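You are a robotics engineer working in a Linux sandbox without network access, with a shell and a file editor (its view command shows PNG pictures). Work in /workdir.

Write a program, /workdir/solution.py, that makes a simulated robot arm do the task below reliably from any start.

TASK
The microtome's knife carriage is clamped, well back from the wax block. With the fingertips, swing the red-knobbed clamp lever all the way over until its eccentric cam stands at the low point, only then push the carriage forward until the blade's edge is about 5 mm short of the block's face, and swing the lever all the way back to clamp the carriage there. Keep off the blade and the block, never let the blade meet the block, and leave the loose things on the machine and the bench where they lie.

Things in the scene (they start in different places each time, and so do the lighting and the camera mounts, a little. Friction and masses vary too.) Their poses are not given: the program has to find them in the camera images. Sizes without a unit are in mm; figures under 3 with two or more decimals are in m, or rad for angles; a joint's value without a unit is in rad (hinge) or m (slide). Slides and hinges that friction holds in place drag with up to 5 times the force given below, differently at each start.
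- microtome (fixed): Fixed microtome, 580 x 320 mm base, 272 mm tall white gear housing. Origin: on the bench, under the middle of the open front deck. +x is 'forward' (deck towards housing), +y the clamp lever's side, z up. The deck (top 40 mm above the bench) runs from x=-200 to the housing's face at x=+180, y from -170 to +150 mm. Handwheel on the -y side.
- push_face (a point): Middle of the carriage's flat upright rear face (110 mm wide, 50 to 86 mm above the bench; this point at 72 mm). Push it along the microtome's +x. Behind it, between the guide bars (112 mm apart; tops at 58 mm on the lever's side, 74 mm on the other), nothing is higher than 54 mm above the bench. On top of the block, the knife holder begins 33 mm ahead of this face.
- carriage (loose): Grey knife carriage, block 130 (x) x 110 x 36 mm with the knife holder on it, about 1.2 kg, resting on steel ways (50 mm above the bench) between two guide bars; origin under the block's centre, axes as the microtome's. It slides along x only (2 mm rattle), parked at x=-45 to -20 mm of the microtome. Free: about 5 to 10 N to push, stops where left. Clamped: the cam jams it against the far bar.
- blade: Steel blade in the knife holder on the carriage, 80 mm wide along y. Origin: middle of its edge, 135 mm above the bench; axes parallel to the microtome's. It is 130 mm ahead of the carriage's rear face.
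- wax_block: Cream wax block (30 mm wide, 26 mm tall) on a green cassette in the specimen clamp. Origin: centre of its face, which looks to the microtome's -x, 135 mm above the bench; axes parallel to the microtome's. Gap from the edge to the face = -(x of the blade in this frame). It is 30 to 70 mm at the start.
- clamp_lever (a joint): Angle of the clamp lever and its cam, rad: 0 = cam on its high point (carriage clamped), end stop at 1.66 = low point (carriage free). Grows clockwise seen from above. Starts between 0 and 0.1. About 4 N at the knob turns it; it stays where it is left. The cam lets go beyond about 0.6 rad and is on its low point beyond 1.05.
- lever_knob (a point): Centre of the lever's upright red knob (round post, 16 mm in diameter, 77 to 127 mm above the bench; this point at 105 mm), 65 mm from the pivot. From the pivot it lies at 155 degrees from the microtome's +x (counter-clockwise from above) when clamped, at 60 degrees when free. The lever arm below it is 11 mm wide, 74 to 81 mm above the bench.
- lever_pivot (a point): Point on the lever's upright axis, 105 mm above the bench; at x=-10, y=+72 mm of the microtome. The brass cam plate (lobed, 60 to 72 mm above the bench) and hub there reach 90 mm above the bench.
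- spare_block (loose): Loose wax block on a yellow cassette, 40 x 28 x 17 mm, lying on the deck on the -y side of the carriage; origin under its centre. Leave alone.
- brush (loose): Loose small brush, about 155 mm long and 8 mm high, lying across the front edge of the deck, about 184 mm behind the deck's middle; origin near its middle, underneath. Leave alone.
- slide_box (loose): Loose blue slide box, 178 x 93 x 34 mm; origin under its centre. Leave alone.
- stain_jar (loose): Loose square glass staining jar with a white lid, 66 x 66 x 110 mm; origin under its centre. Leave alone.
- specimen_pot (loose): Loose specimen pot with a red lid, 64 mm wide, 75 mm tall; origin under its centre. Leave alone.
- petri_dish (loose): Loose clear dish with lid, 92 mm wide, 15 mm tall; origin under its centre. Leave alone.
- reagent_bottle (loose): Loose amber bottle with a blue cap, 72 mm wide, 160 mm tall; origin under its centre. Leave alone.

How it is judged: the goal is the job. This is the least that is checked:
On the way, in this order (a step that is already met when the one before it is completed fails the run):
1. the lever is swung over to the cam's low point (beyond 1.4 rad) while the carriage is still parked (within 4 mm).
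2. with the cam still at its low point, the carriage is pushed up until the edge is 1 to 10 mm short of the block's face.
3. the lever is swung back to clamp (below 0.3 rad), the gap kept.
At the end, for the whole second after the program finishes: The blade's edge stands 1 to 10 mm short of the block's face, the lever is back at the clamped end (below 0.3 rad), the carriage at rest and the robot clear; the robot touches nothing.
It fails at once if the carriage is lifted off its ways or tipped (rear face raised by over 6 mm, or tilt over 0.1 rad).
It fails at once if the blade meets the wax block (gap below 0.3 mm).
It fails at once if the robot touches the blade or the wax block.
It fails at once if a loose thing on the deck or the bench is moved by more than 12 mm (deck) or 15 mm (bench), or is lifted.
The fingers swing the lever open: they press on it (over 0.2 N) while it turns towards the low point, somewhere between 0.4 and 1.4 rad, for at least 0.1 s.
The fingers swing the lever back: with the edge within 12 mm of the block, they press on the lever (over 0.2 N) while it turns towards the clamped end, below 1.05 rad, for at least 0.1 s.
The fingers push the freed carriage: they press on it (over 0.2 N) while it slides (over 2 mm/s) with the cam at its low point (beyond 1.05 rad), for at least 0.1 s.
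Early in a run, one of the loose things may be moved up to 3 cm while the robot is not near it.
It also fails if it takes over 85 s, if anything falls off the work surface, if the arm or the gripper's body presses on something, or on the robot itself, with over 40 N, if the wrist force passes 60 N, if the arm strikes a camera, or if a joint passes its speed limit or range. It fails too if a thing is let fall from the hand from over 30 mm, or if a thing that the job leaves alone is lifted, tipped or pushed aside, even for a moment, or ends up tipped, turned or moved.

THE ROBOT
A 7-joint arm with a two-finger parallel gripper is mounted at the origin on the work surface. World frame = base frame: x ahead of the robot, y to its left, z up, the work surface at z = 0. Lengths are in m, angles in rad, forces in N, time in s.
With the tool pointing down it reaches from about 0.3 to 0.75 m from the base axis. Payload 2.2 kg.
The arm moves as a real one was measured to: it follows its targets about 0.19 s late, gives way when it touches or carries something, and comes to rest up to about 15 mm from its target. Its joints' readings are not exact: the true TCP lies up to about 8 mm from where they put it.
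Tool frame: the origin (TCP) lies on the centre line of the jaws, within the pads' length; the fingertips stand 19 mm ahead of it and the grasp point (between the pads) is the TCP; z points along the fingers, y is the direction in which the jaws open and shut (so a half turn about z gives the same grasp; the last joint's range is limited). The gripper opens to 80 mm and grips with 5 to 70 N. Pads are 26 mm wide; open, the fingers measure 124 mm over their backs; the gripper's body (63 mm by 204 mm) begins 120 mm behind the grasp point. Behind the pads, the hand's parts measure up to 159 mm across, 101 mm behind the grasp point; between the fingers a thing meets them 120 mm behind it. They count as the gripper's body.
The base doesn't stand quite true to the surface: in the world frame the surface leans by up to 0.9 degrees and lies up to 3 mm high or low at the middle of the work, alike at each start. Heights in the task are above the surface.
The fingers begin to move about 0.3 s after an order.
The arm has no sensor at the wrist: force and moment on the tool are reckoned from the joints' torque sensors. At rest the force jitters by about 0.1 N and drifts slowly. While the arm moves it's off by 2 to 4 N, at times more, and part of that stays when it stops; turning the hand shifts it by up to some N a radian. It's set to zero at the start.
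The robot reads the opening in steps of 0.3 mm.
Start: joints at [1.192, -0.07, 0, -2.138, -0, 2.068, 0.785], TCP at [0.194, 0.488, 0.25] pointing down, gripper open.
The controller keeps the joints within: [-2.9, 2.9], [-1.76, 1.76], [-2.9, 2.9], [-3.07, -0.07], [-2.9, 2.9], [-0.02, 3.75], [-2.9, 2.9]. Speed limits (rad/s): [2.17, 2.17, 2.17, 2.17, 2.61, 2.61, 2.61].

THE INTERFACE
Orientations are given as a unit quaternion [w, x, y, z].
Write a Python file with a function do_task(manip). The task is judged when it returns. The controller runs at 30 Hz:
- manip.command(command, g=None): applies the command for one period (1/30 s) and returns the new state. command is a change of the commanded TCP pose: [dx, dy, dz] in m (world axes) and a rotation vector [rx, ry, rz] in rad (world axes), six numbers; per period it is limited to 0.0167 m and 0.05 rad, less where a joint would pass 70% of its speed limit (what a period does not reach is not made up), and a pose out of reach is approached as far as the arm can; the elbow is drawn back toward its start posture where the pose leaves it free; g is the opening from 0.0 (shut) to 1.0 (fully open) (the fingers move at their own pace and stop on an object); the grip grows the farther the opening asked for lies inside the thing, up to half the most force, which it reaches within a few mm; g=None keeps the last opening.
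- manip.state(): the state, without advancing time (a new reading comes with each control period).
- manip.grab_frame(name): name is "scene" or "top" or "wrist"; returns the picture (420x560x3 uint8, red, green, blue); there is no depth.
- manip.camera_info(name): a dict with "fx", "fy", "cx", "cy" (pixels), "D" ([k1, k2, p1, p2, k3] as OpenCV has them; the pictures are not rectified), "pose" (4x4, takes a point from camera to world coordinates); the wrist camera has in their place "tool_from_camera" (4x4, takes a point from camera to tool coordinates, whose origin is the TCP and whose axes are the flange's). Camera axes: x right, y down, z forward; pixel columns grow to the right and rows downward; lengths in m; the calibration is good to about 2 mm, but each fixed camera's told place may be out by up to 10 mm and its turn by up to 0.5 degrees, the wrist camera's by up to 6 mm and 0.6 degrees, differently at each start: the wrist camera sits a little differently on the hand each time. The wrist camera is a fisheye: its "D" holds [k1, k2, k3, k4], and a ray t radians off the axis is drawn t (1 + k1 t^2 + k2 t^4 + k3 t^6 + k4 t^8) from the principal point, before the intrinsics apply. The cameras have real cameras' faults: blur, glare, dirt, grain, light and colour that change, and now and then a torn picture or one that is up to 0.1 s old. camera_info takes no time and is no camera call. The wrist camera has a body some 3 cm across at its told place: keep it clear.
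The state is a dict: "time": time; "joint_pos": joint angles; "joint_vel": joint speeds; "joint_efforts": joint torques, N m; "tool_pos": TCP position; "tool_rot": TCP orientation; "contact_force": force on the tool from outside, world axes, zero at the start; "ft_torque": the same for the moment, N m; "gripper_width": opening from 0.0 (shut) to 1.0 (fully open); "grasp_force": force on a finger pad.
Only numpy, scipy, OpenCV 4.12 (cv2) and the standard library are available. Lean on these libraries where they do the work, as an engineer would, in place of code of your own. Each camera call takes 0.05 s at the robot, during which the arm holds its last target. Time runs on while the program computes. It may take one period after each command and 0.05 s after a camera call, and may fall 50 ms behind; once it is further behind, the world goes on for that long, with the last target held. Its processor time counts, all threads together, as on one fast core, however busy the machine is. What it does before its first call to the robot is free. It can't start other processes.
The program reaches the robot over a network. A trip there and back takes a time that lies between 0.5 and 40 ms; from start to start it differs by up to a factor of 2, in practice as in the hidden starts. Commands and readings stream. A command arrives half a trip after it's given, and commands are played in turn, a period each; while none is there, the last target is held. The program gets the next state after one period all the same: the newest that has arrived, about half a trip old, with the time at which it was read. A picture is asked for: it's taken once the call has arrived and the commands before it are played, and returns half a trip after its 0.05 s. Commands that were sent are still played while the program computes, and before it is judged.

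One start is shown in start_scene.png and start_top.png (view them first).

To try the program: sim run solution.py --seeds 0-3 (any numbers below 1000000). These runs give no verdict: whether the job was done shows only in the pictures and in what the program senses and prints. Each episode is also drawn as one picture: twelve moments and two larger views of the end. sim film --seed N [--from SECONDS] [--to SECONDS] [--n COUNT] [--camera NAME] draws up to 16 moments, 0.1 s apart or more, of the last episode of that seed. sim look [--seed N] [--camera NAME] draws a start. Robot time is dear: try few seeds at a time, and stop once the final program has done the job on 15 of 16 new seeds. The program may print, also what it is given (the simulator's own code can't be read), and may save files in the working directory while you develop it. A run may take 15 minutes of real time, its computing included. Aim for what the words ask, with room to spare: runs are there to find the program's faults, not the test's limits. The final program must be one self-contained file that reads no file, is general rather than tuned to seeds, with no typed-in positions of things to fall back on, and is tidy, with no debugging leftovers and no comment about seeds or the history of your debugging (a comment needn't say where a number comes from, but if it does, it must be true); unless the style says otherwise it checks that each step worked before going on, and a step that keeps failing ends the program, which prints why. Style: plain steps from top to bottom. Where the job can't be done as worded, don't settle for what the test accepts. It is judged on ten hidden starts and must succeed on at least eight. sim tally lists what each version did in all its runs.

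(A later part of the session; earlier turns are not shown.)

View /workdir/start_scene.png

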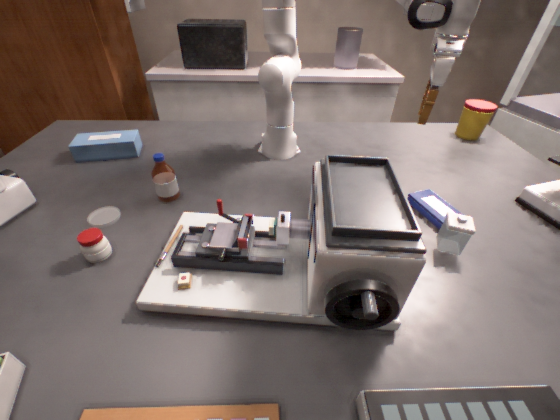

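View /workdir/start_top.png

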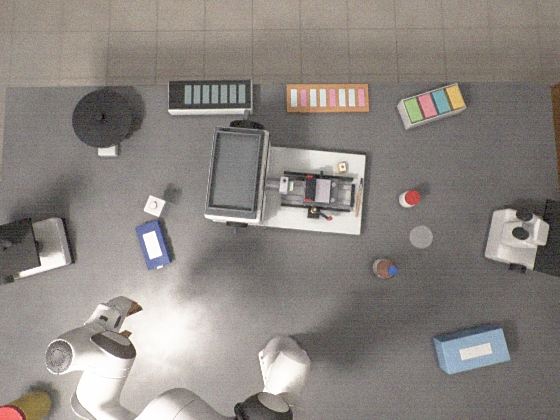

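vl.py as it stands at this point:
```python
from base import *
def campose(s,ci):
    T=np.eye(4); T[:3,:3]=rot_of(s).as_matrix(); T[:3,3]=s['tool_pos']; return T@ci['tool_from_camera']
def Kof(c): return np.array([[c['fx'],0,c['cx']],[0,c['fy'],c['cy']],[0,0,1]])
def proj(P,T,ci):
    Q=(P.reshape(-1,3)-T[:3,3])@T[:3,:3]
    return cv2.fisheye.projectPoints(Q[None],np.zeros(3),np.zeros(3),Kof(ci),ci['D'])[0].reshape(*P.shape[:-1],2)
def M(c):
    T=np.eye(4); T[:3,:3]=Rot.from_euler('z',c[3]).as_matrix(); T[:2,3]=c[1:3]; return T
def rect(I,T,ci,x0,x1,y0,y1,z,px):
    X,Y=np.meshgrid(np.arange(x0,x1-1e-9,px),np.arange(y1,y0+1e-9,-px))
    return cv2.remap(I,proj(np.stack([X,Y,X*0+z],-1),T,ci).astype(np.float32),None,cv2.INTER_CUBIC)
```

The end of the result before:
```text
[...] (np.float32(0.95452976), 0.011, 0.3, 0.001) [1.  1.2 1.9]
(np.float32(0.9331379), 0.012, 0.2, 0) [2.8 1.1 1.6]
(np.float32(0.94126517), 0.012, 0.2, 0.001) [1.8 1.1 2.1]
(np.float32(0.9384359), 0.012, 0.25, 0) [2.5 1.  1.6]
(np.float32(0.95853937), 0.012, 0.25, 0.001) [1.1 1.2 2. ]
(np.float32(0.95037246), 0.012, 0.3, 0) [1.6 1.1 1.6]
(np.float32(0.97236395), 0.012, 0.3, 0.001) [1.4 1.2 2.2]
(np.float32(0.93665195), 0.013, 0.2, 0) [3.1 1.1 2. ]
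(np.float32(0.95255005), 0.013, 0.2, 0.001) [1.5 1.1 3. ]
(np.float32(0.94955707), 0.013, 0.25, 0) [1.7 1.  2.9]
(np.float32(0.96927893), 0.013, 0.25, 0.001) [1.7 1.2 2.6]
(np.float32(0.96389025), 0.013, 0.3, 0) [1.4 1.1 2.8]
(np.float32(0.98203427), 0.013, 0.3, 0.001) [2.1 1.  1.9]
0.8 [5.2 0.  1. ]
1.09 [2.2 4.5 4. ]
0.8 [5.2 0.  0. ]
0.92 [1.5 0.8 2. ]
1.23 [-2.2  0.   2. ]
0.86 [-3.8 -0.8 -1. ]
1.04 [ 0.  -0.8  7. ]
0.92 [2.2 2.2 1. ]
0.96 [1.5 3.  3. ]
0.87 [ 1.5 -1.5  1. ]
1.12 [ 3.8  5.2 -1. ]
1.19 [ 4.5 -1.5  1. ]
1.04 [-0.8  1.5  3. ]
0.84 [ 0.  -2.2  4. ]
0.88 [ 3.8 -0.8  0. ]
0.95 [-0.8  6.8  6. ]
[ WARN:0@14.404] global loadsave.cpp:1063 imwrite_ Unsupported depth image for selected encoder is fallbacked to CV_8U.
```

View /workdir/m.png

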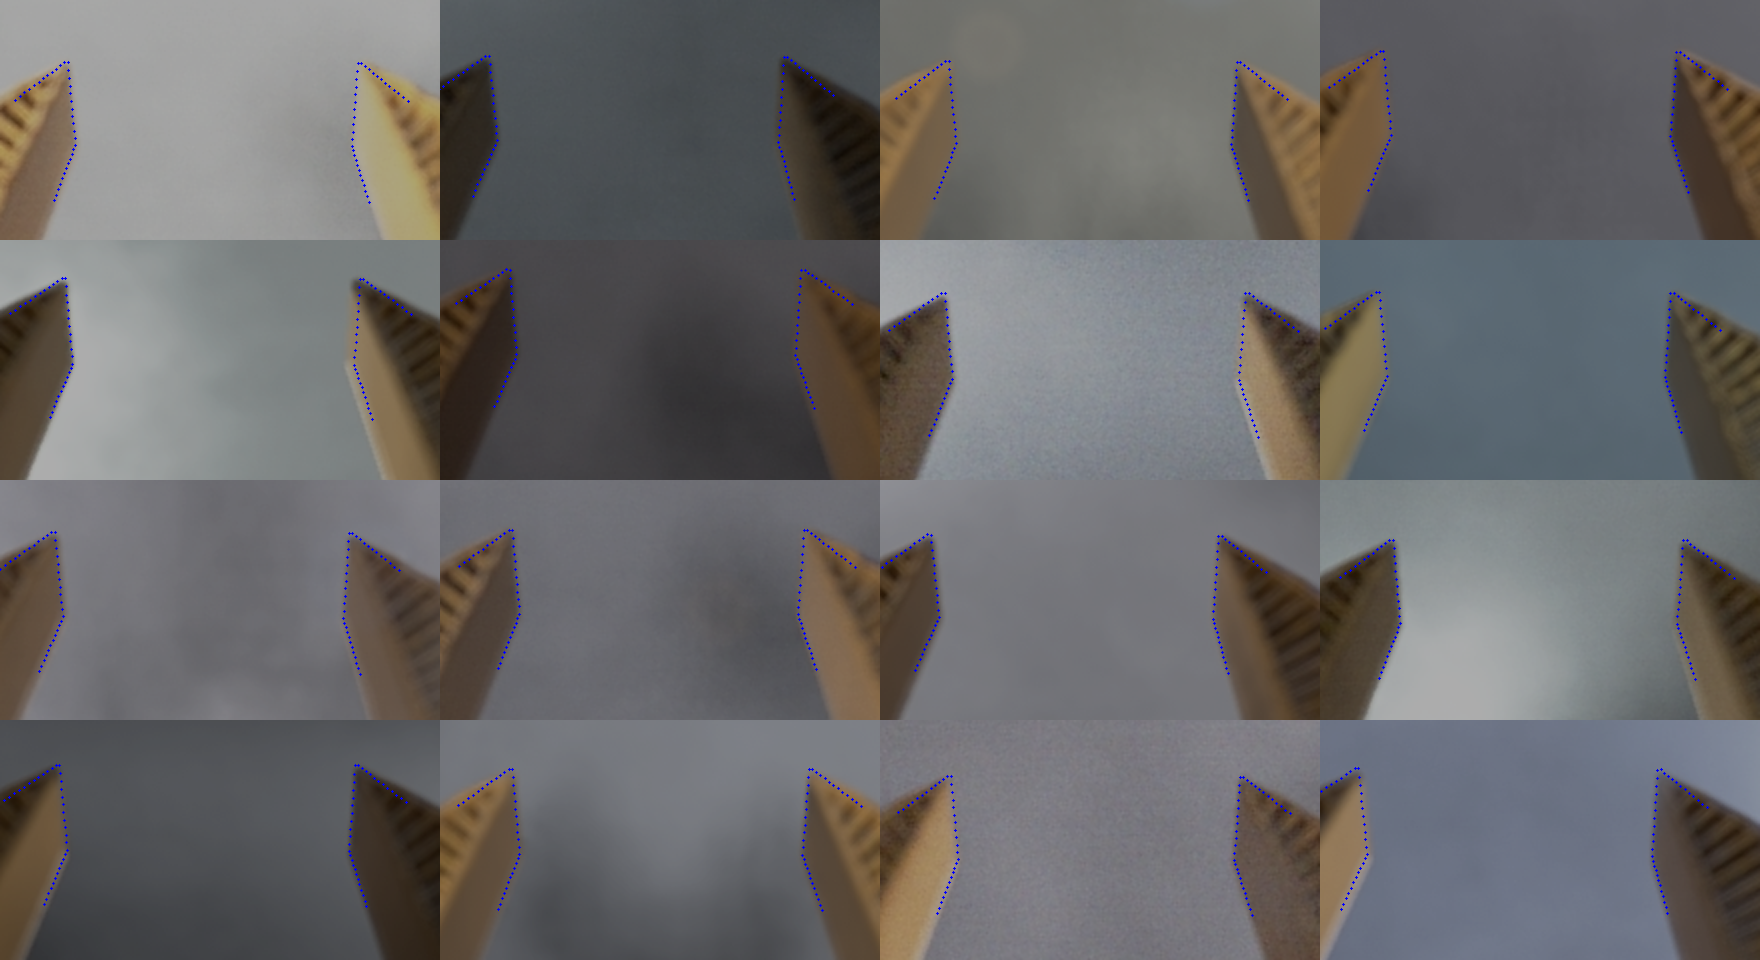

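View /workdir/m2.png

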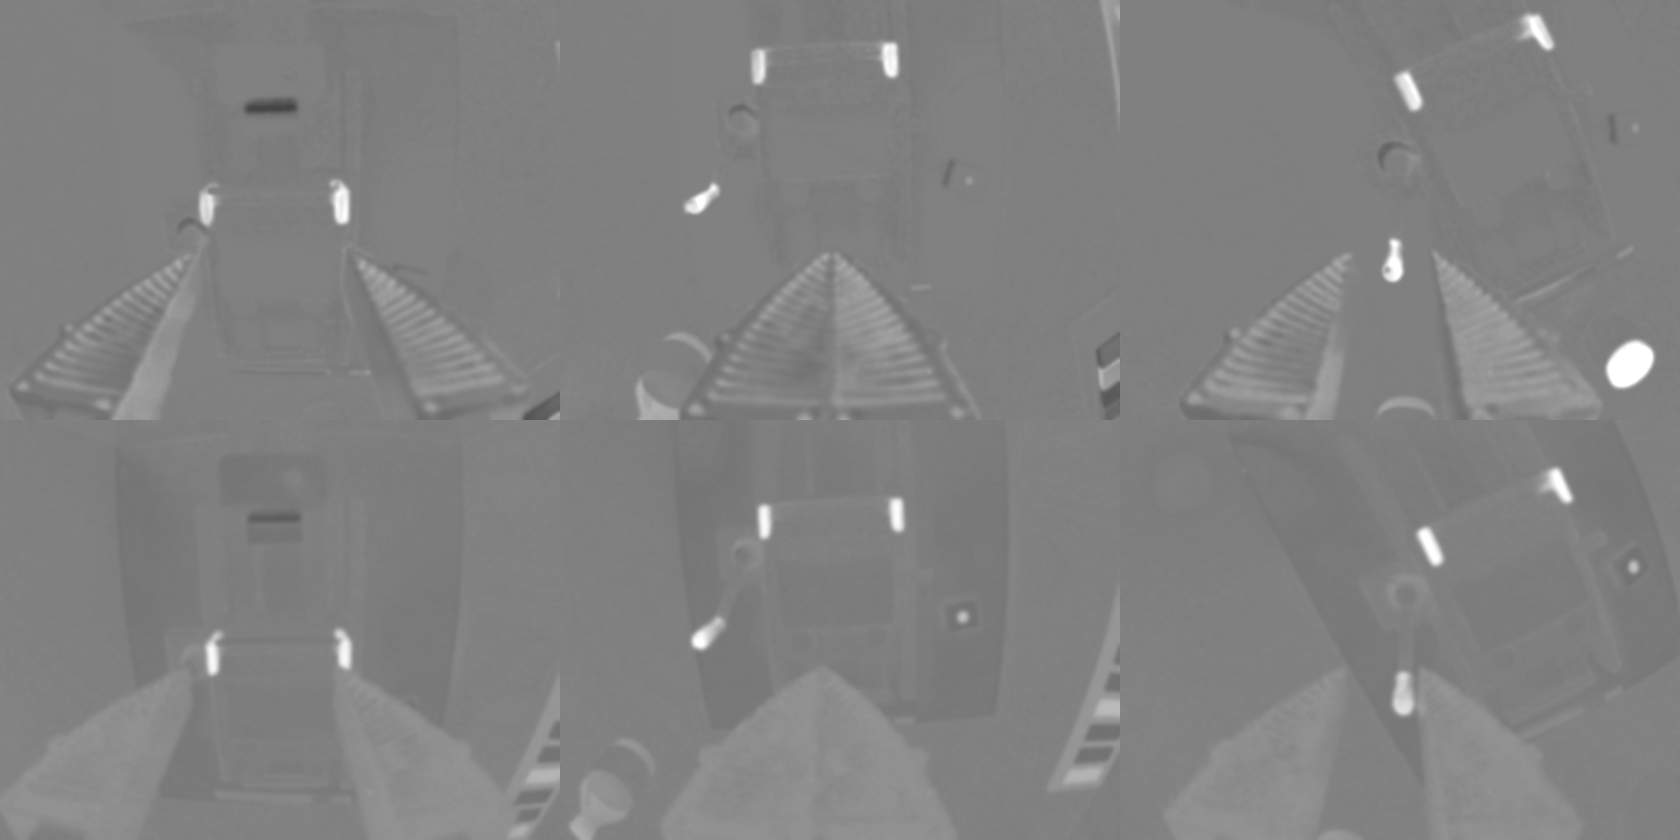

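```bash
cd /workdir; cat base.py > p2.py; cat >> p2.py <<'E'
def do_task(m):
    c=coarse(m.camera_info('top'),m.grab_frame('top')); print(c)
    w0=m.grab_frame('wrist')
    _,x,y,yaw=c; R=Rot.from_euler('z',yaw); W=lambda *p:R.apply(p)+[x,y,0]
    a=Arm(m); a.move(a.p+[0,0,.13],a.r,0)
    a.move(np.array([.48,.15,.38]),down(yaw))
    a.move(W(-.1,0,.38),down(yaw))
    out=[]
    for p in [(x,0,.195) for x in np.arange(-.2,.021,.02)]+[(-.05,.1,.195),(-.05,.2,.17),(-.05,-.06,.195)]:
        a.move(W(*p),down(yaw)); a.wait(.7)
        out.append((a.s,[m.grab_frame('wrist') for _ in range(3)]))
    pickle.dump((c,m.camera_info('wrist'),out,w0),open('d/p2.pkl','wb'))
E
sim run p2.py --seeds 3
cat > v3.py <<'E'
from vl import *
c,ci,o,_=pickle.load(open(f'd/p2.pkl','rb'));r=[]
for j in range(3,15):
    I=np.median(o[j][1],0); I=np.clip(I*250/np.percentile(I,99.5),0,255).astype(np.uint8)
    T=np.linalg.inv(M(c))@campose(o[j][0],ci); print(j,T[:3,3])
    r.append(rect(I,T,ci,-.02,.12,-.05,.06,.135,.00025))
cv2.imwrite('m.png',np.vstack([np.hstack(r[k:k+3]) for k in range(0,12,3)])[...,::-1])
E
python3 v3.py
```

View /workdir/m.png

```text
seed 3: ran (31.26 s, 1.23 s of it while the program computed)
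  peaks (forces smoothed over 0.04 s; joint_speed as a share of its limit): {'wrist_N': 1.71, 'joint_speed': 0.39}
  printed:
    (0.7311612963676453, np.float64(0.5800000000000001), np.float64(-0.172), np.float64(1.6057029118347832))
seed 3 drawn, picture: /workdir/pics/film_5_3.png
1 run
3 [-0.05977783 -0.0097885   0.35997986]
4 [-0.03972462 -0.00990121  0.36019051]
5 [-0.01926023 -0.01019031  0.36028761]
6 [ 0.00094555 -0.01034835  0.36035289]
7 [ 0.02111789 -0.01047563  0.36039498]
8 [ 0.04127323 -0.01057564  0.36040881]
9 [ 0.06142297 -0.01067161  0.36043408]
10 [ 0.08156854 -0.0107578   0.36043547]
11 [ 0.10173214 -0.01083841  0.36043288]
12 [0.031144   0.08753221 0.36056752]
13 [0.03227586 0.18727474 0.33638313]
14 [ 0.03427956 -0.05981701  0.36071624]
```

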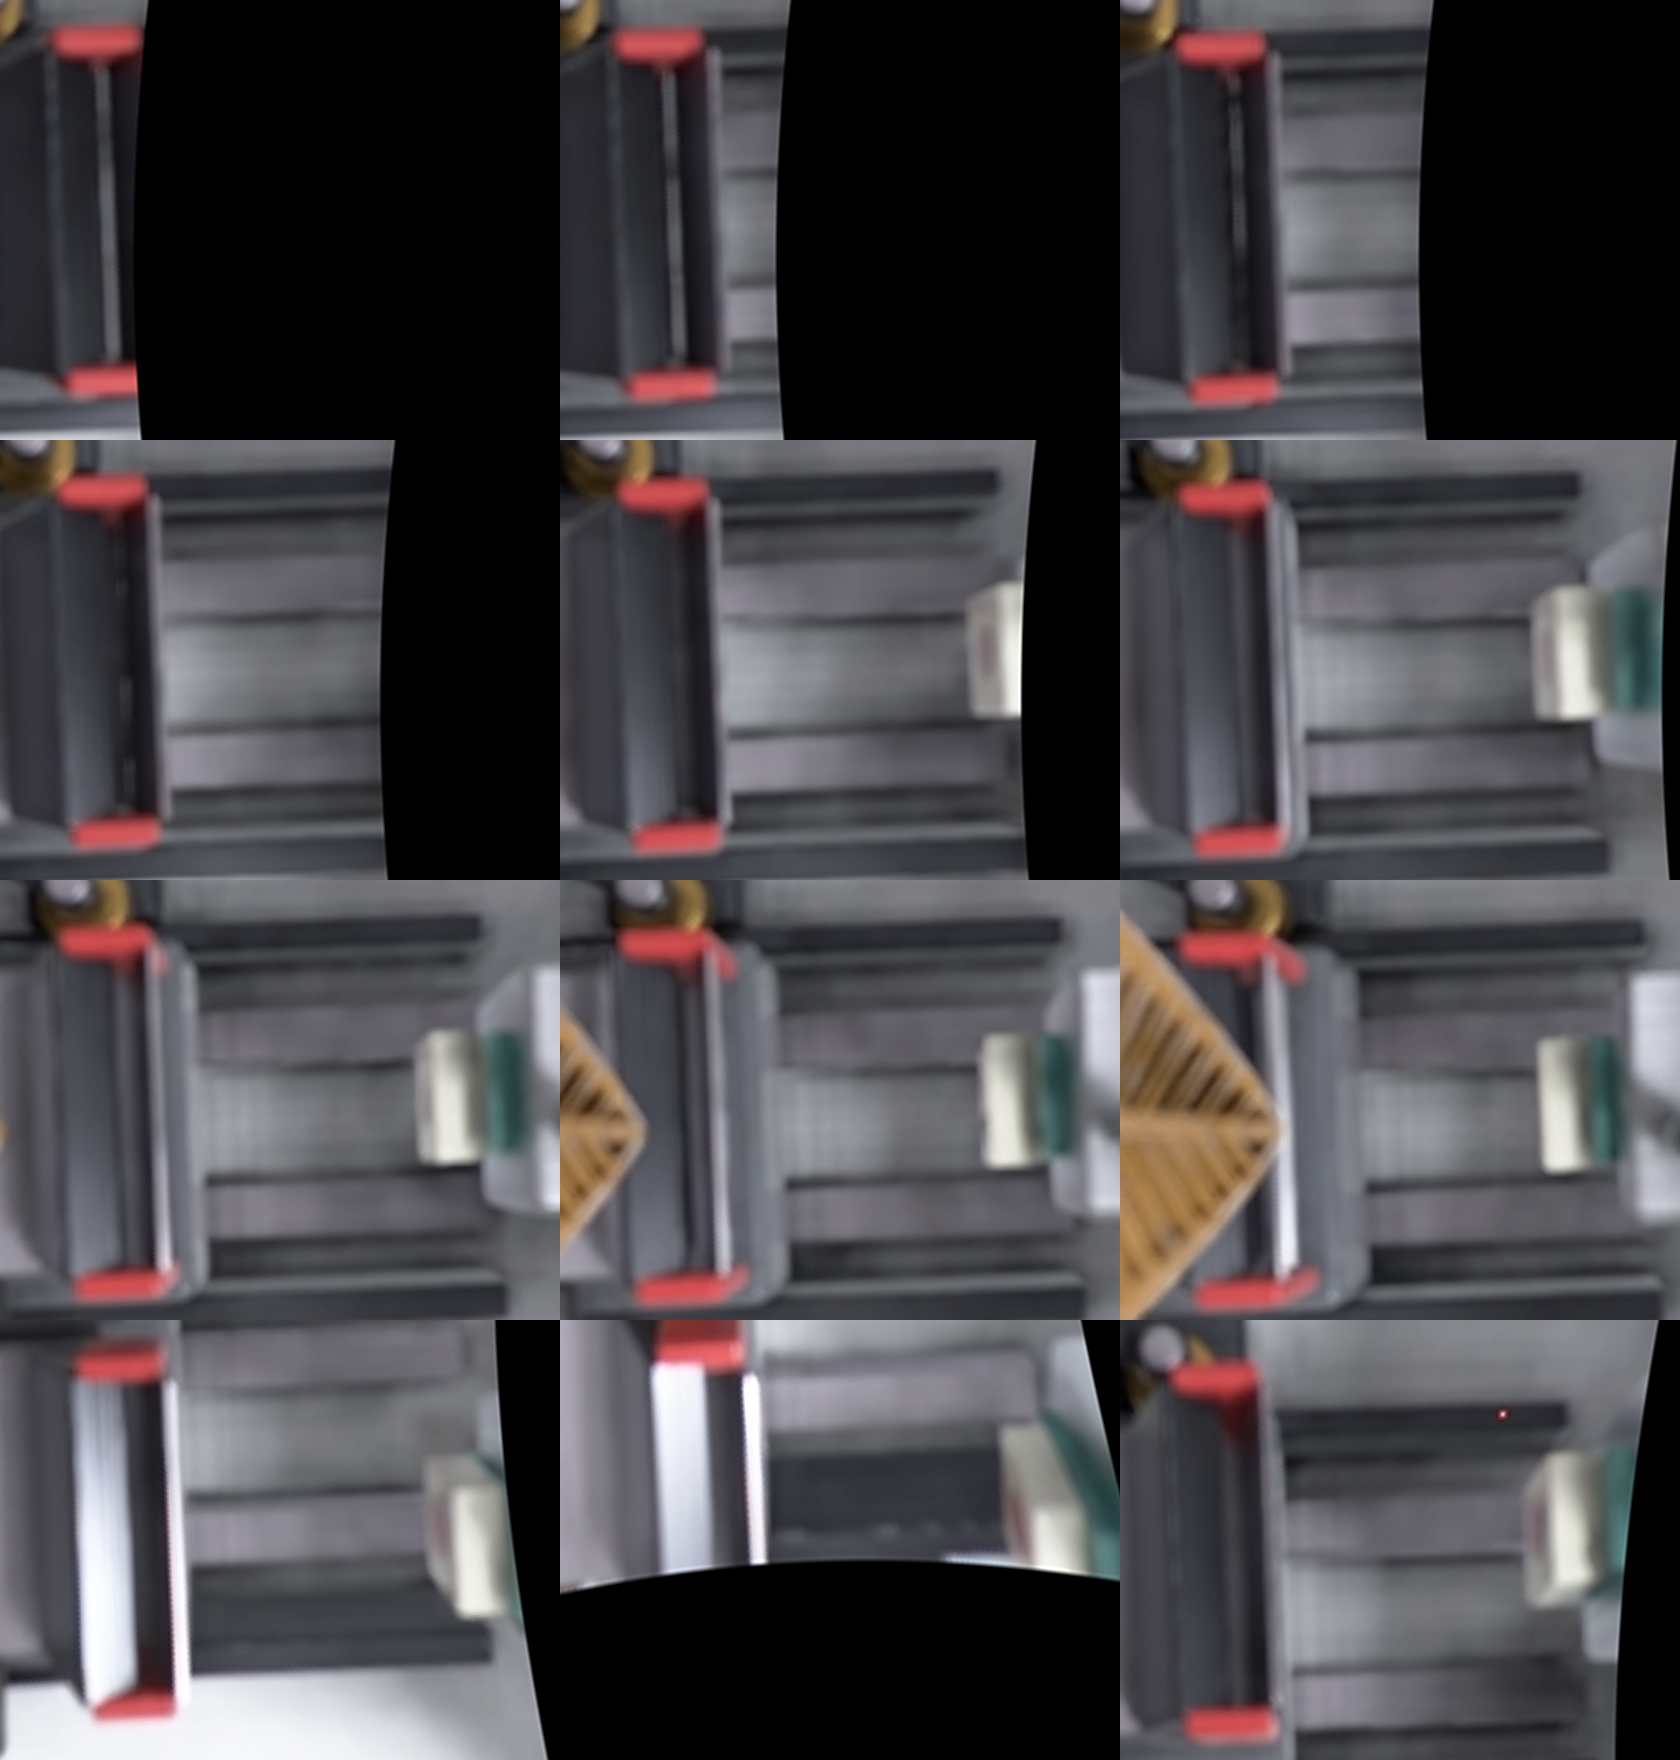

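```bash
cd /workdir; cat > v4.py <<'E'
from vl import *
from scipy.ndimage import map_coordinates, gaussian_filter1d
from scipy.optimize import least_squares
np.set_printoptions(precision=1,suppress=True,linewidth=200)
c,ci,o,_=pickle.load(open(f'd/p2.pkl','rb'))
ci['tool_from_camera'][:3,3]+=[.001,.0008,.001]
c=list(c); c[3]+=np.radians(2.2)
V=[(np.median(x[1],0).astype(np.float32)/255,np.linalg.inv(M(c))@campose(x[0],ci)) for x in o]
def blob(I,T,p,r=.03):
    px=.0005; R=rect(cv2.GaussianBlur(I,(0,0),1),T,ci,p[0]-r,p[0]+r,p[1]-r,p[1]+r,p[2],px); a=cv2.cvtColor(R,cv2.COLOR_RGB2Lab)[...,1]; a-=np.median(a)
    n,L,st,ce=cv2.connectedComponentsWithStats((a>a.max()*.5).astype(np.uint8)); k=1+st[1:,4].argmax()
    q=np.array([p[0]-r+ce[k,0]*px,p[1]+r-ce[k,1]*px,p[2]]); return q
def circ(I,T,p,rad,r=.02):
    px=.00025; R=rect(cv2.GaussianBlur(I,(0,0),1),T,ci,p[0]-r,p[0]+r,p[1]-r,p[1]+r,p[2],px)[...,2]
    y,x=np.mgrid[-44:45,-44:45]*px; d=np.hypot(x,y)-rad; k=(-d*np.exp(-d*d/2e-6)).astype(np.float32)
    l=cv2.minMaxLoc(cv2.filter2D(R,-1,k))[3]; return np.array([p[0]-r+l[0]*px,p[1]+r-l[1]*px,p[2]])
def tri(name,f,js):
    Q=np.array([f(*V[j]) for j in js]); C=np.array([V[j][1][:3,3] for j in js])
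    res=lambda p:((C+(Q-C)*((p[2]-C[:,2])/(Q[:,2]-C[:,2]))[:,None])-p)[:,:2].ravel()
    s=least_squares(res,Q[0],x_scale=.001,gtol=1e-14); print(name,s.x*1000,s.fun*1000)
tri('L',lambda I,T:blob(I,T,(.007,.047,.13)),[4,5,6,7,8,12,14])
tri('R',lambda I,T:blob(I,T,(.007,-.04,.13)),[4,5,6,7,8,12,14])
tri('L',lambda I,T:blob(I,T,(.007,.047,.13)),[4,5,6,7,8])
tri('R',lambda I,T:blob(I,T,(.007,-.04,.13)),[4,5,6,7,8])
tri('knob',lambda I,T:blob(I,T,(-.08,.105,.105)),range(1,14))
tri('hub',lambda I,T:circ(I,T,(-.018,.076,.09),.006),list(range(2,10))+[12,13])
tri('s1',lambda I,T:circ(I,T,(-.093,.034,.09),.009),range(0,7))
tri('s2',lambda I,T:circ(I,T,(-.093,-.026,.09),.009),range(0,7))
def edges(I,T,x0,x1,y0,y1,z,ch):
    R=cv2.cvtColor(np.clip(rect(I,T,ci,x0,x1,y0,y1,z,.0002),0,1),cv2.COLOR_RGB2Lab)[...,ch].mean(0); g=gaussian_filter1d(R,2,order=1)*5
    return [(round(x0*1000+i*.2,1),round(float(g[i]),1)) for i in range(1,len(g)-1) if abs(g[i])>max(abs(g[i-1]),abs(g[i+1]),abs(g).max()*.25)]
for j in range(4,11):
    print(j,V[j][1][0,3].round(3),'red',edges(*V[j],-.015,.03,.045,.049,.13,1),edges(*V[j],-.015,.03,-.041,-.037,.13,1),'blade',edges(*V[j],.014,.035,-.025,.035,.135,0))
for j in range(8,12): print(j,V[j][1][0,3].round(3),'wax',edges(*V[j],.07,.112,-.006,.014,.148,0),'green',edges(*V[j],.07,.112,-.006,.014,.148,1))
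for j in range(0,6): print(j,V[j][1][0,3].round(3),'rear',edges(*V[j],-.125,-.095,-.01,.02,.086,0))
E
python3 v4.py
```

```text
L [  8.7  47.1 128.8] [-0.1  1.9 -0.3  1.1 -0.2  0.2 -0.3 -0.5 -0.5 -1.4  3.7 -0.6 -2.4 -0.8]
R [  9.  -40.3 128. ] [-0.2  2.3 -0.2  1.4 -0.1  0.4 -0.4 -0.7 -0.7 -1.7  4.5 -0.6 -2.8 -1. ]
L [  8.4  47.1 129.6] [-0.   1.6 -0.1  0.8  0.1 -0.   0.  -0.8 -0.1 -1.6]
R [  8.6 -39.8 129.3] [-0.1  2.   0.   1.1  0.2  0.1  0.  -1.  -0.1 -2.1]
knob [-65.2 105.2 116.7] [-2.6  4.6 -2.5  3.4 -2.3  2.4 -2.   1.3 -1.7  0.4 -1.3 -0.7 -1.  -1.6 -0.6 -2.5 -0.4 -3.4 -0.  -4.3 -7.9  3.1 15.6 -2.7  6.8 -0.1]
hub [-10.8  76.   88.8] [-1.2  3.4 -1.2  2.4 -1.3  1.6 -1.2  0.6 -1.3 -0.1 -1.3 -0.9 -1.4 -1.6 -1.5 -2.6  3.1 -1.5  7.3 -1.3]
s1 [-89.3  36.4  92.2] [-0.1  3.2  0.   2.  -0.1  1.   0.3 -0.   0.  -1.  -0.1 -2.  -0.1 -3. ]
s2 [-89.3 -23.   91.7] [-0.1  3.4 -0.   2.1  0.1  0.9  0.2 -0.1  0.1 -1.1  0.2 -2.1 -0.4 -3.1]
4 -0.039 red [(-2.4, 6.7), (19.6, -5.4)] [(-2.8, 7.1), (19.0, -8.2)] blade [(18.8, 7.2), (20.4, 5.8), (34.2, -11.2)]
5 -0.019 red [(-2.6, 7.5), (19.4, -7.3)] [(-2.6, 8.8), (19.4, -8.7)] blade [(18.8, 8.4), (20.6, 6.5)]
6 0.002 red [(-2.8, 8.5), (19.6, -8.9)] [(-2.2, 7.3), (19.4, -8.7)] blade [(19.0, 9.8), (20.6, 7.2)]
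7 0.022 red [(-3.2, 7.8), (19.4, -8.9)] [(-2.2, 6.2), (19.2, -7.6)] blade [(19.0, 10.8)]
8 0.042 red [(-3.6, 7.8), (19.4, -8.3)] [(-2.0, 3.8), (19.0, -5.3)] blade [(19.0, 12.2), (22.2, -4.7), (23.8, 5.0), (26.6, -4.8)]
9 0.062 red [(-3.6, 6.9), (19.4, -7.6)] [(-1.8, 2.5), (17.8, -3.4), (21.0, 1.0), (23.6, -3.8)] blade [(15.0, -3.5), (18.8, 12.2), (22.4, -7.4), (27.6, 3.9), (31.6, -3.7)]
10 0.082 red [(-4.6, 6.4), (19.8, -5.6)] [(-1.0, 1.3), (17.2, -1.9), (21.2, 2.7), (25.4, -3.9)] blade [(18.8, 12.4), (22.4, -7.6)]
8 0.042 wax [(81.4, 7.3), (87.4, 7.1), (94.6, -7.9), (104.6, -3.2), (110.6, 3.8)] green [(87.0, -0.9), (100.4, -1.8), (105.0, 0.6), (111.4, 0.7)]
9 0.062 wax [(83.6, 6.2), (87.6, 6.8), (95.4, -7.5), (104.2, -3.4), (108.8, 3.2), (111.0, 4.2)] green [(87.4, -0.9), (100.2, -1.9), (104.6, 0.8), (110.2, 1.8)]
10 0.082 wax [(86.8, 10.6), (95.2, -7.5), (102.0, -3.0), (107.8, 3.4), (110.2, 6.0)] green [(87.2, -0.9), (100.0, -2.1), (104.4, 0.8), (105.2, 0.8), (108.6, 1.7)]
11 0.102 wax [(87.0, 12.8), (95.2, -7.2), (106.0, 3.4), (108.8, 5.9)] green [(87.2, -0.9), (98.6, -2.0), (99.4, -1.9), (105.4, 1.5), (107.2, 1.5)]
0 -0.113 rear [(-111.8, 3.4), (-108.8, -2.5), (-106.4, 4.0)]
1 -0.098 rear [(-121.8, -0.9), (-109.6, -2.0), (-106.4, 3.6)]
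2 -0.078 rear [(-121.4, -0.9), (-109.6, -1.5), (-106.2, 3.1)]
3 -0.059 rear [(-112.6, -0.7), (-109.6, -1.4), (-106.0, 2.4)]
4 -0.039 rear [(-123.2, -0.6), (-122.0, -0.6), (-109.6, -1.5), (-106.0, 2.3)]
5 -0.019 rear [(-124.2, 0.5), (-116.2, -1.9), (-109.8, -1.2), (-106.2, 2.1)]
```

```bash
cd /workdir; cat > solution.py <<'E'
"""Unclamp a microtome's knife carriage, push it up to 5 mm from the block, clamp it again.

The top camera finds the machine roughly and the wrist camera fixes it exactly. The lever is
swung by its knob, pinched between the fingertips. The carriage is pushed with the shut fingers
in stages, and the gap is measured from straight above after each.

Units are m, rad, N and s. "Machine" coordinates are the microtome's own.
"""
from collections import deque

import cv2
import numpy as np
from scipy.ndimage import gaussian_filter1d, map_coordinates
from scipy.optimize import least_squares
from scipy.spatial.transform import Rotation

# The microtome
DECK_Z = 0.040
PIVOT = np.array([-0.010, 0.072])
LEVER_RADIUS = 0.065
CLAMPED_BEARING = np.radians(155)
LEVER_CLAMPED, LEVER_FREE = 0.0, 1.66
KNOB_Z = 0.108            # height of the middle of the knob's outline
KNOB_DIAMETER = 0.016
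CHEEK_Y, CHEEK_Z = 0.0435, 0.129    # tops of the red cheeks at the ends of the knife holder
CHEEK_LENGTH = 0.022
CHEEK_TO_EDGE = 0.013     # from a cheek's middle to the blade's edge
REAR_TO_EDGE = 0.130
BLOCK_TOP_Z = 0.148
FACE_TO_CASSETTE = 0.015  # from the block's face to the middle of the green cassette

# The robot
RATE = 30
LAG_PERIODS = 7
FULL_OPENING = 0.080
PAD_HALF_WIDTH = 0.013
TIP_AHEAD = 0.019

# The plan (heights are the TCP's)
TRAVEL_Z, LOOK_Z, PINCH_Z, PUSH_Z = 0.36, 0.195, 0.116, 0.088
GAP_GOAL, GAP_TOLERANCE = 0.005, 0.0015
GAP_AFTER_FIRST_PUSH = 0.013
LEVER_TOLERANCE = 0.12
FORCE_LIMIT = 35.0
TRIES = 3


class StepFailed(Exception):
    """A step did not work, and it is not safe to go on."""


def transform(rotation, position):
    matrix = np.eye(4)
    matrix[:3, :3], matrix[:3, 3] = rotation.as_matrix(), position
    return matrix


def about_z(angle):
    return Rotation.from_euler("z", angle)


def knob_at(angle, z):
    bearing = CLAMPED_BEARING - angle
    return np.append(PIVOT + LEVER_RADIUS * np.array([np.cos(bearing), np.sin(bearing)]), z)


def lever_angle_of(point):
    dx, dy = point[:2] - PIVOT
    return CLAMPED_BEARING - np.arctan2(dy, dx) % (2 * np.pi)


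class Machine:
    """The microtome's frame as the arm sees it.

    twist is how far the hand is truly turned about the fingers' axis from the joints' reading.
    """

    def __init__(self, x, y, z, yaw, twist):
        self.origin, self.yaw, self.twist = np.array([x, y, z]), yaw, twist
        self.axes = about_z(yaw)

    def local(self, world_point):
        return self.axes.inv().apply(world_point - self.origin)

    def tool_pose(self, point, heading=0.0):
        """World pose of the tool at a machine point, pointing down, its x along heading."""
        down = about_z(self.yaw + heading + self.twist) * Rotation.from_euler("x", np.pi)
        return self.origin + self.axes.apply(point), down

    def from_tool(self, world_from_tool):
        """Machine-from-tool transform for a tool pose read from the joints."""
        return (np.linalg.inv(transform(self.axes, self.origin)) @ world_from_tool
                @ transform(about_z(self.twist), 0))


# ---------------------------------------------------------------- moving

class Arm:
    """Streams poses to the robot and trims out the arm's lasting position error."""

    def __init__(self, manip):
        self.manip, self.state = manip, manip.state()
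        self.target, self.target_rotation = self.position, self.rotation
        self.sent, self.trim = self.position, np.zeros(3)
        self.recent_targets = deque([self.target], maxlen=LAG_PERIODS)

    @property
    def position(self):
        return np.array(self.state["tool_pos"])

    @property
    def rotation(self):
        return Rotation.from_quat(np.roll(self.state["tool_rot"], -1))

    @property
    def force(self):
        return np.array(self.state["contact_force"])

    @property
    def opening(self):
        return self.state["gripper_width"] * FULL_OPENING

    def step(self, position, rotation, opening=None, trim_axes=np.eye(3)):
        """One period. The error is trimmed only along the rows of trim_axes."""
        self.trim += 0.07 * trim_axes.T @ trim_axes @ (self.recent_targets[0] - self.position)
        self.trim = np.clip(self.trim, -0.02, 0.02)
        wanted = position + self.trim
        turn = (rotation * self.target_rotation.inv()).as_rotvec()
        g = None if opening is None else opening / FULL_OPENING
        self.state = self.manip.command(np.append(wanted - self.sent, turn), g)
        self.target, self.target_rotation, self.sent = position, rotation, wanted
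        self.recent_targets.append(position)

    def move(self, position, rotation, speed=0.25, opening=None, max_force=FORCE_LIMIT):
        """Smooth straight move through free space; backs out if it meets something."""
        start, start_rotation, start_force = self.target, self.target_rotation, self.force
        turn = (rotation * start_rotation.inv()).as_rotvec()
        seconds = np.pi / 2 * max(0.25, np.linalg.norm(position - start) / speed,
                                  np.linalg.norm(turn) / 1.2)
        for phase in np.linspace(0, np.pi, int(seconds * RATE) + 1)[1:]:
            share = (1 - np.cos(phase)) / 2
            self.step(start + share * (position - start),
                      Rotation.from_rotvec(share * turn) * start_rotation, opening)
            if np.linalg.norm(self.force - start_force) > max_force:
                self.move(start, start_rotation, max_force=np.inf)
                raise StepFailed("the hand met something where the way should be free")

    def settle(self, tolerance=0.0015):
        """Wait, for 1.5 s at most, until the arm rests at its target."""
        trail = deque(maxlen=5)
        for _ in range(int(1.5 * RATE)):
            self.step(self.target, self.target_rotation)
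            trail.append(self.position)
            if (len(trail) == trail.maxlen and np.linalg.norm(trail[-1] - trail[0]) < 0.0005
                    and np.linalg.norm(self.position - self.target) < tolerance):
                return

    def hold(self, seconds, opening=None):
        for _ in range(round(seconds * RATE)):
            self.step(self.target, self.target_rotation, opening, np.zeros((1, 3)))


# ---------------------------------------------------------------- seeing

def clean_picture(manip, name):
    """Median of three frames, against grain and torn pictures."""
    return np.median([manip.grab_frame(name) for _ in range(3)], axis=0).astype(np.float32)


def intrinsics(info):
    return np.array([[info["fx"], 0, info["cx"]], [0, info["fy"], info["cy"]], [0, 0, 1]])


def fisheye_pixels(info, camera_pose, points):
    seen = (points.reshape(1, -1, 3) - camera_pose[:3, 3]) @ camera_pose[:3, :3]
    pixels, _ = cv2.fisheye.projectPoints(seen, np.zeros(3), np.zeros(3), intrinsics(info),
                                          np.array(info["D"], float))
    return pixels.reshape(*points.shape[:-1], 2).astype(np.float32)


def find_machine(manip):
    """Rough pose from the top camera: match the white deck with its dark slideway."""
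    info, cell, half = manip.camera_info("top"), 0.004, 75
    world_x, world_y = np.meshgrid(np.arange(0.1, 1.05, cell), np.arange(-0.65, 0.65, cell))
    points = np.stack([world_x, world_y, np.full_like(world_x, DECK_Z)], axis=-1)
    to_camera = np.linalg.inv(info["pose"])
    pixels, _ = cv2.projectPoints(points.reshape(-1, 3), cv2.Rodrigues(to_camera[:3, :3])[0],
                                  to_camera[:3, 3], intrinsics(info), np.array(info["D"], float))
    grey = cv2.cvtColor(clean_picture(manip, "top"), cv2.COLOR_RGB2GRAY)
    plan = cv2.remap(grey, pixels.reshape(*world_x.shape, 2).astype(np.float32), None,
                     cv2.INTER_LINEAR)
    v, u = np.mgrid[-half:half + 1, -half:half + 1] * cell
    matches = []
    for yaw in np.radians(np.arange(-180, 180, 3)):
        x, y = u * np.cos(yaw) + v * np.sin(yaw), v * np.cos(yaw) - u * np.sin(yaw)
        deck = (x > -0.2) & (y > -0.17) & (y < 0.15)
        slideway = (x > -0.16) & (abs(y) < 0.068)
        window = (x > -0.225) & (x < 0.11) & (y > -0.195) & (y < 0.175)
        scores = cv2.matchTemplate(plan, np.float32(deck & ~slideway), cv2.TM_CCOEFF_NORMED,
                                   mask=np.float32(window))
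        _, score, _, (column, row) = cv2.minMaxLoc(np.nan_to_num(scores, posinf=0))
        matches.append((score, *points[row + half, column + half, :2], yaw))
    score, x, y, yaw = max(matches)
    if score < 0.35:
        raise StepFailed("the top camera does not show the microtome")
    return Machine(x, y, 0.0, yaw, 0.0)


def calibrate_wrist_camera(manip):
    """Wrist camera info, its place shifted until the open fingertips' outline fits."""
    info = manip.camera_info("wrist")
    mount = np.array(info["tool_from_camera"], float)
    picture = cv2.GaussianBlur(np.log(clean_picture(manip, "wrist") + 10), (0, 0), 1.2)
    edges = (cv2.Sobel(picture, -1, 1, 0) ** 2 + cv2.Sobel(picture, -1, 0, 1) ** 2).sum(2) ** 0.25
    near = np.array([PAD_HALF_WIDTH, FULL_OPENING / 2, TIP_AHEAD])
    far = near * [-1, 1, 1]
    finger = np.vstack([np.linspace(near + [0, 0.011, -0.025], near + [0, 0.001, 0], 12),
                        np.linspace(near, far, 12),
                        np.linspace(far, far - [0, 0, 0.03], 12)])
    outline = np.vstack([finger, finger * [1, -1, 1]])
    shifts = np.mgrid[-9:10, -9:10, -6:7].reshape(3, -1).T / 1000
    pixels = fisheye_pixels(info, mount, outline - shifts[:, None])
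    fit = map_coordinates(edges, [pixels[..., 1], pixels[..., 0]], order=1).mean(axis=1)
    mount[:3, 3] += shifts[fit.argmax()]
    return dict(info, tool_from_camera=mount)


class View:
    """A wrist picture taken at rest, with the pose it was taken from."""

    def __init__(self, arm, camera):
        arm.settle(0.004)
        arm.hold(0.2)
        picture = clean_picture(arm.manip, "wrist")
        arm.hold(1 / RATE)
        self.camera, self.tool = camera, transform(arm.rotation, arm.position)
        above_fingers = picture[:len(picture) // 2:3, ::3]
        white = np.percentile(above_fingers, 85, axis=(0, 1))
        picture = cv2.GaussianBlur(np.float32(np.clip(0.6 * picture / white, 0, 1)), (0, 0), 0.8)
        self.light, a, b = cv2.split(cv2.cvtColor(picture, cv2.COLOR_RGB2Lab))
        self.red, self.green = a - 0.5 * abs(b), -a

    def camera_pose(self, machine):
        return machine.from_tool(self.tool) @ self.camera["tool_from_camera"]

    def on_plane(self, machine, pixel, z):
        """The machine point at height z that is seen at a pixel."""
        ray = cv2.fisheye.undistortPoints(np.reshape(pixel, (1, 1, 2)), intrinsics(self.camera),
                                          np.array(self.camera["D"], float))
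        pose = self.camera_pose(machine)
        direction = pose[:3, :3] @ np.append(ray, 1)
        return pose[:3, 3] + direction * (z - pose[2, 3]) / direction[2]

    def red_spot(self, machine, places, reach, name):
        """Pixel at the middle of the red patch nearest to any of the places (of one height)."""
        places = np.atleast_2d(places)
        count, labels, stats, centres = cv2.connectedComponentsWithStats(np.uint8(self.red > 12))
        candidates = [(reach, 0)]
        for label in range(1, count):
            if 80 < stats[label, cv2.CC_STAT_AREA] < 2500:
                point = self.on_plane(machine, centres[label], places[0, 2])
                candidates.append((np.linalg.norm(places - point, axis=1).min(), label))
        label = min(candidates)[1]
        if label == 0:
            raise StepFailed(f"the wrist camera does not show {name}")
        patch = labels == label
        rows, columns = np.nonzero(patch & (self.red > 0.5 * np.percentile(self.red[patch], 80)))
        return np.array([columns.mean(), rows.mean()])

    def profile(self, machine, channel, xs, y, half_width, z):
        """A channel along a strip that runs in the machine's x, averaged across the strip."""
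        grid_x, grid_y = np.meshgrid(xs, np.linspace(y - half_width, y + half_width, 21))
        points = np.stack([grid_x, grid_y, np.full_like(grid_x, z)], axis=-1)
        pixels = fisheye_pixels(self.camera, self.camera_pose(machine), points)
        return cv2.remap(channel, pixels, None, cv2.INTER_LINEAR).mean(axis=0)

    def rising_edge(self, machine, channel, x, reach, y, half_width, z):
        """The x of the channel's steepest rise within reach of x."""
        xs = np.arange(x - reach, x + reach, 0.0001)
        profile = self.profile(machine, channel, xs, y, half_width, z)
        return xs[gaussian_filter1d(profile, 4, order=1, mode="nearest").argmax()]

    def lever_angle(self, machine):
        arc = [knob_at(angle, KNOB_Z) for angle in np.linspace(LEVER_CLAMPED, LEVER_FREE, 30)]
        pixel = self.red_spot(machine, arc, 0.015, "the lever's knob")
        return lever_angle_of(self.on_plane(machine, pixel, KNOB_Z))

    def blade_x(self, machine):
        """The blade's edge, from the cheeks' rear ends, which look alike in any light."""
        ends = []
        for y in (CHEEK_Y, -CHEEK_Y):
            track = np.linspace([0, y, CHEEK_Z], [0.11, y, CHEEK_Z], 30)
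            pixel = self.red_spot(machine, track, 0.012, "the knife holder")
            middle = self.on_plane(machine, pixel, CHEEK_Z)
            ends.append(self.rising_edge(machine, self.red, middle[0] - CHEEK_LENGTH / 2, 0.008,
                                         middle[1], 0.002, CHEEK_Z))
        if np.ptp(ends) > 0.004:
            raise StepFailed("the two ends of the knife holder disagree about the blade's place")
        return np.mean(ends) + CHEEK_LENGTH / 2 + CHEEK_TO_EDGE

    def block_x(self, machine):
        """The block's face: the rim of the bright wax just before the green cassette."""
        xs = np.arange(0.045, 0.145, 0.0005)
        green = gaussian_filter1d(self.profile(machine, self.green, xs, 0, 0.009, BLOCK_TOP_Z), 4)
        if green.max() - np.median(green) < 5:
            raise StepFailed("the wrist camera does not show the block's cassette")
        return self.rising_edge(machine, self.light, xs[green.argmax()] - FACE_TO_CASSETTE, 0.004,
                                0, 0.009, BLOCK_TOP_Z)


def retry(step):
    """Result of a sensing step, which is repeated if it fails."""
    for _ in range(TRIES - 1):
        try:
            return step()
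        except StepFailed as failure:
            print(f"Looking again: {failure}")
    return step()


# ---------------------------------------------------------------- the steps

def landmarks(blade_x, lever_angle):
    cheek_x = blade_x - CHEEK_TO_EDGE
    return np.array([[cheek_x, CHEEK_Y, CHEEK_Z], [cheek_x, -CHEEK_Y, CHEEK_Z],
                     knob_at(lever_angle, KNOB_Z)])


def survey(arm, camera, rough):
    """Fit the machine's pose to its three red landmarks, seen from three places.

    Returns the machine, the lever's angle and the blade's x.
    """
    prior = np.array([*rough.origin, rough.yaw, 0.0, 0.0325, 0.05])
    spread = np.array([0.03, 0.03, 0.01, 0.05, 0.05, 0.015, 0.05])
    noise = 0.0007
    estimate, sightings = prior, []

    def misses(unknowns):
        machine, points = Machine(*unknowns[:5]), landmarks(*unknowns[5:])
        return np.ravel([(view.on_plane(machine, pixel, point[2]) - point)[:2]
                         for view, pixels in sightings for pixel, point in zip(pixels, points)])

    def sight():
        view, machine = View(arm, camera), Machine(*estimate[:5])
        return view, [view.red_spot(machine, point, 0.055, "the knob and the knife holder")
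                      for point in landmarks(*estimate[5:])]

    for place in ([-0.05, 0, 0.27], [-0.08, -0.05, LOOK_Z], [-0.09, 0.07, LOOK_Z]):
        arm.move(*Machine(*estimate[:5]).tool_pose(place))
        sightings.append(retry(sight))
        estimate = least_squares(lambda u: np.append(misses(u) / noise, (u - prior) / spread),
                                 estimate, x_scale=spread, xtol=1e-4).x
    if abs(misses(estimate)).max() > 0.005:
        raise StepFailed("the wrist camera's views do not agree on the microtome's pose")
    return Machine(*estimate[:5]), estimate[6], estimate[5]


def inspect(arm, camera, machine, camera_x):
    """Look down from above camera_x. Returns the lever's angle, the blade's x, the block's x."""
    def measure():
        view = View(arm, camera)
        return view.lever_angle(machine), view.blade_x(machine), view.block_x(machine)

    tool_x = camera_x - camera["tool_from_camera"][0, 3]
    arm.move(*machine.tool_pose([tool_x, 0, LOOK_Z]), opening=0)
    return retry(measure)


def swing_lever(arm, machine, start, stop):
    """Pinch the knob at the angle start, take it round to the end stop at stop, and let go."""
    def pose(angle, z):
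        # The hand turns with the lever, so that a pad always pushes squarely along the arc.
        return machine.tool_pose(knob_at(angle, z), CLAMPED_BEARING - angle - np.pi)

    def reached():
        return lever_angle_of(machine.local(arm.position))

    clear_opening, sense = 0.040, np.sign(stop - start)
    arm.move(*pose(start, LOOK_Z - 0.015), opening=clear_opening)
    arm.settle(0.003)
    arm.move(*pose(start, PINCH_Z), speed=0.1, max_force=15)
    arm.settle()
    rest_force = arm.force
    arm.hold(0.9, opening=KNOB_DIAMETER - 0.006)

    if abs(arm.opening - KNOB_DIAMETER) < 0.004:
        # The arm gives way, so the target runs ahead until the hand stalls on the end stop.
        angle, trail = start, deque(maxlen=12)
        while sense * (angle - stop) < 0.6 and np.linalg.norm(arm.force - rest_force) < FORCE_LIMIT:
            left = sense * (stop - reached())
            trail.append(left)
            if left < -0.05 or (left < 0.08 and len(trail) == trail.maxlen
                                and trail[0] - left < 0.015):
                break
            angle += sense * np.clip(min(2 * left, 0.2 + 3 * abs(angle - start)), 0.2, 0.7) / RATE
            lead = np.clip(angle - reached(), -0.15, 0.15)
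            position, rotation = pose(reached() + lead, PINCH_Z)
            along = rotation.apply([0, -1, 0]) * LEVER_RADIUS * (angle - reached() - lead)
            arm.step(position + along, rotation, trim_axes=np.zeros((1, 3)))
        arm.target, arm.recent_targets = arm.position, deque([arm.position], maxlen=LAG_PERIODS)

    arm.hold(0.8, opening=clear_opening)
    arm.move(*pose(reached(), LOOK_Z), speed=0.15)


def push_carriage(arm, machine, contact_x, distance):
    """Push the carriage on by distance; the fingers meet it with the TCP at contact_x.

    Returns the farthest x of the TCP, which is where the fingers will next meet the carriage.
    """
    def tool_x():
        return machine.local(arm.position)[0]

    x, goal = contact_x - 0.012, contact_x + distance
    arm.move(*machine.tool_pose([x, 0, LOOK_Z - 0.015]), opening=0)
    arm.move(*machine.tool_pose([x, 0, PUSH_Z]), speed=0.12, max_force=15)
    arm.settle()
    rest_force, across = arm.force, machine.axes.apply([[0, 1, 0], [0, 0, 1]])
    jammed = False
    while tool_x() < goal - 0.0003 and not jammed:
        x += np.clip(1.3 * (goal - tool_x()), 0.003, 0.03) / RATE
        arm.step(*machine.tool_pose([x, 0, PUSH_Z]), trim_axes=across)
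        jammed = x > goal + 0.04 or np.linalg.norm(arm.force - rest_force) > FORCE_LIMIT

    farthest = tool_x()
    for x in np.linspace(x, farthest - 0.015, RATE // 2)[1:]:
        arm.step(*machine.tool_pose([x, 0, PUSH_Z]), trim_axes=across)
        farthest = max(farthest, tool_x())
    arm.hold(0.2)
    arm.move(*machine.tool_pose([x, 0, LOOK_Z]), speed=0.2)
    if jammed:
        raise StepFailed("the carriage does not slide")
    return farthest


def set_carriage(manip):
    # 1. Find the machine, and go to it above the height of its housing.
    rough = retry(lambda: find_machine(manip))
    camera = calibrate_wrist_camera(manip)
    arm = Arm(manip)
    arm.move(np.append(arm.position[:2], TRAVEL_Z), arm.rotation, opening=0)
    arm.move(*rough.tool_pose([-0.05, 0, TRAVEL_Z]), speed=0.42)
    machine, lever, blade = survey(arm, camera, rough)

    # 2. Swing the lever over to the cam's low point.
    for _ in range(TRIES):
        swing_lever(arm, machine, lever, LEVER_FREE)
        lever, blade, block = inspect(arm, camera, machine, blade + 0.055)
        if lever > LEVER_FREE - LEVER_TOLERANCE:
            break
    else:
        raise StepFailed(f"the lever does not open beyond {lever:.2f} rad")
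    print(f"Freed: lever at {lever:.2f} rad, gap {1000 * (block - blade):.1f} mm")

    # 3. Push the carriage up. The first push stops well short and shows where the fingers bear.
    contact_x, aim = blade - REAR_TO_EDGE - PAD_HALF_WIDTH, GAP_AFTER_FIRST_PUSH
    for _ in range(1 + TRIES):
        contact_x = push_carriage(arm, machine, contact_x, block - blade - aim)
        lever, blade, block = inspect(arm, camera, machine, block + 0.005)
        print(f"Pushed: gap {1000 * (block - blade):.1f} mm")
        if block - blade < GAP_GOAL + GAP_TOLERANCE:
            break
        aim = GAP_GOAL
    else:
        raise StepFailed("the carriage does not come up to the block")

    # 4. Swing the lever back to clamp the carriage.
    for _ in range(TRIES):
        swing_lever(arm, machine, lever, LEVER_CLAMPED)
        lever, blade, block = inspect(arm, camera, machine, block + 0.005)
        if lever < LEVER_CLAMPED + LEVER_TOLERANCE:
            break
    else:
        raise StepFailed(f"the lever does not close below {lever:.2f} rad")

    # 5. Stand clear, and check that the gap was kept.
    arm.move(*machine.tool_pose([-0.08, 0, TRAVEL_Z]))
    arm.settle(0.004)
    if abs(block - blade - GAP_GOAL) > 2 * GAP_TOLERANCE:
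        raise StepFailed(f"the carriage is clamped with a gap of {1000 * (block - blade):.1f} mm")
    print(f"Clamped: lever at {lever:.2f} rad, gap {1000 * (block - blade):.1f} mm")


def do_task(manip):
    try:
        set_carriage(manip)
    except StepFailed as failure:
        print(f"Stopped: {failure}")
E
cat > wrap.txt <<'E'

import pickle
_L=dict(log=[],views=[],ev=[],frames=[])
_cp=clean_picture
def clean_picture(m,n):
    p=_cp(m,n); _L['frames'].append((n,p.astype(np.uint8),m.state())); return p
_st=Arm.step
def _s(s,*a,**k):
    _st(s,*a,**k); _L['log'].append((s.target.copy(),s.sent.copy(),s.target_rotation.as_quat(),s.state))
Arm.step=_s
def _w(f):
    def g(arm,*a):
        t=arm.state['time']; r=f(arm,*a)
        if f.__name__=='survey':
            M=r[0]; _L['M']=[*M.origin,M.yaw,M.twist]; _L['cam']=a[0]; o=_L['M']+list(r[1:]); print('  rough',a[1].origin.round(4),round(a[1].yaw,3),'cam',a[0]['tool_from_camera'][:3,3].round(4))
        else: o=r
        args=[round(float(x),4) for x in a if isinstance(x,float)]
        _L['ev'].append((f.__name__,t,arm.state['time'],args,o))
        print('  %.1f-%.1f'%(t,arm.state['time']),f.__name__,args,None if o is None else np.round(o,4).tolist()); return r
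    return g
survey,inspect,swing_lever,push_carriage=map(_w,(survey,inspect,swing_lever,push_carriage))
_do=do_task
def do_task(m):
    try: _do(m)
    finally: pickle.dump(_L,open('d/r_SEED.pkl','wb'))
E
cat > go.sh <<'E'
for s in "$@"; do (cat solution.py; sed "s/SEED/$s/" wrap.txt) > dev.py; sim run dev.py --seeds $s; done
E
bash go.sh 0
```

```text
seed 0: ran (63.49 s, 1.28 s of it while the program computed)
  peaks (forces smoothed over 0.04 s; joint_speed as a share of its limit): {'wrist_N': 13.83, 'joint_speed': 0.47}
  printed:
      rough [ 0.62  -0.158  0.   ] 1.361 cam [ 0.0895  0.0047 -0.1652]
      5.3-13.1 survey [] [0.6118, -0.1667, -0.0007, 1.3974, 0.0378, 0.0459, 0.0402]
      13.1-23.5 swing_lever [0.0459, 1.66] None
      23.5-27.0 inspect [0.0952] [1.6569, 0.0382, 0.0758]
    Freed: lever at 1.66 rad, gap 37.6 mm
      27.0-34.7 push_carriage [-0.1048, 0.0246] -0.0801
      34.7-36.6 inspect [0.0808] [1.6123, 0.0598, 0.0752]
    Pushed: gap 15.4 mm
      36.6-43.9 push_carriage [-0.0801, 0.0104] -0.0695
      43.9-45.8 inspect [0.0802] [1.6092, 0.0707, 0.0755]
    Pushed: gap 4.8 mm
      45.8-57.6 swing_lever [1.6092, 0.0] None
      57.6-60.3 inspect [0.0805] [-0.0322, 0.0711, 0.0755]
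    Clamped: lever at -0.03 rad, gap 4.4 mm
seed 0 drawn, picture: /workdir/pics/film_6_0.png
1 run
```

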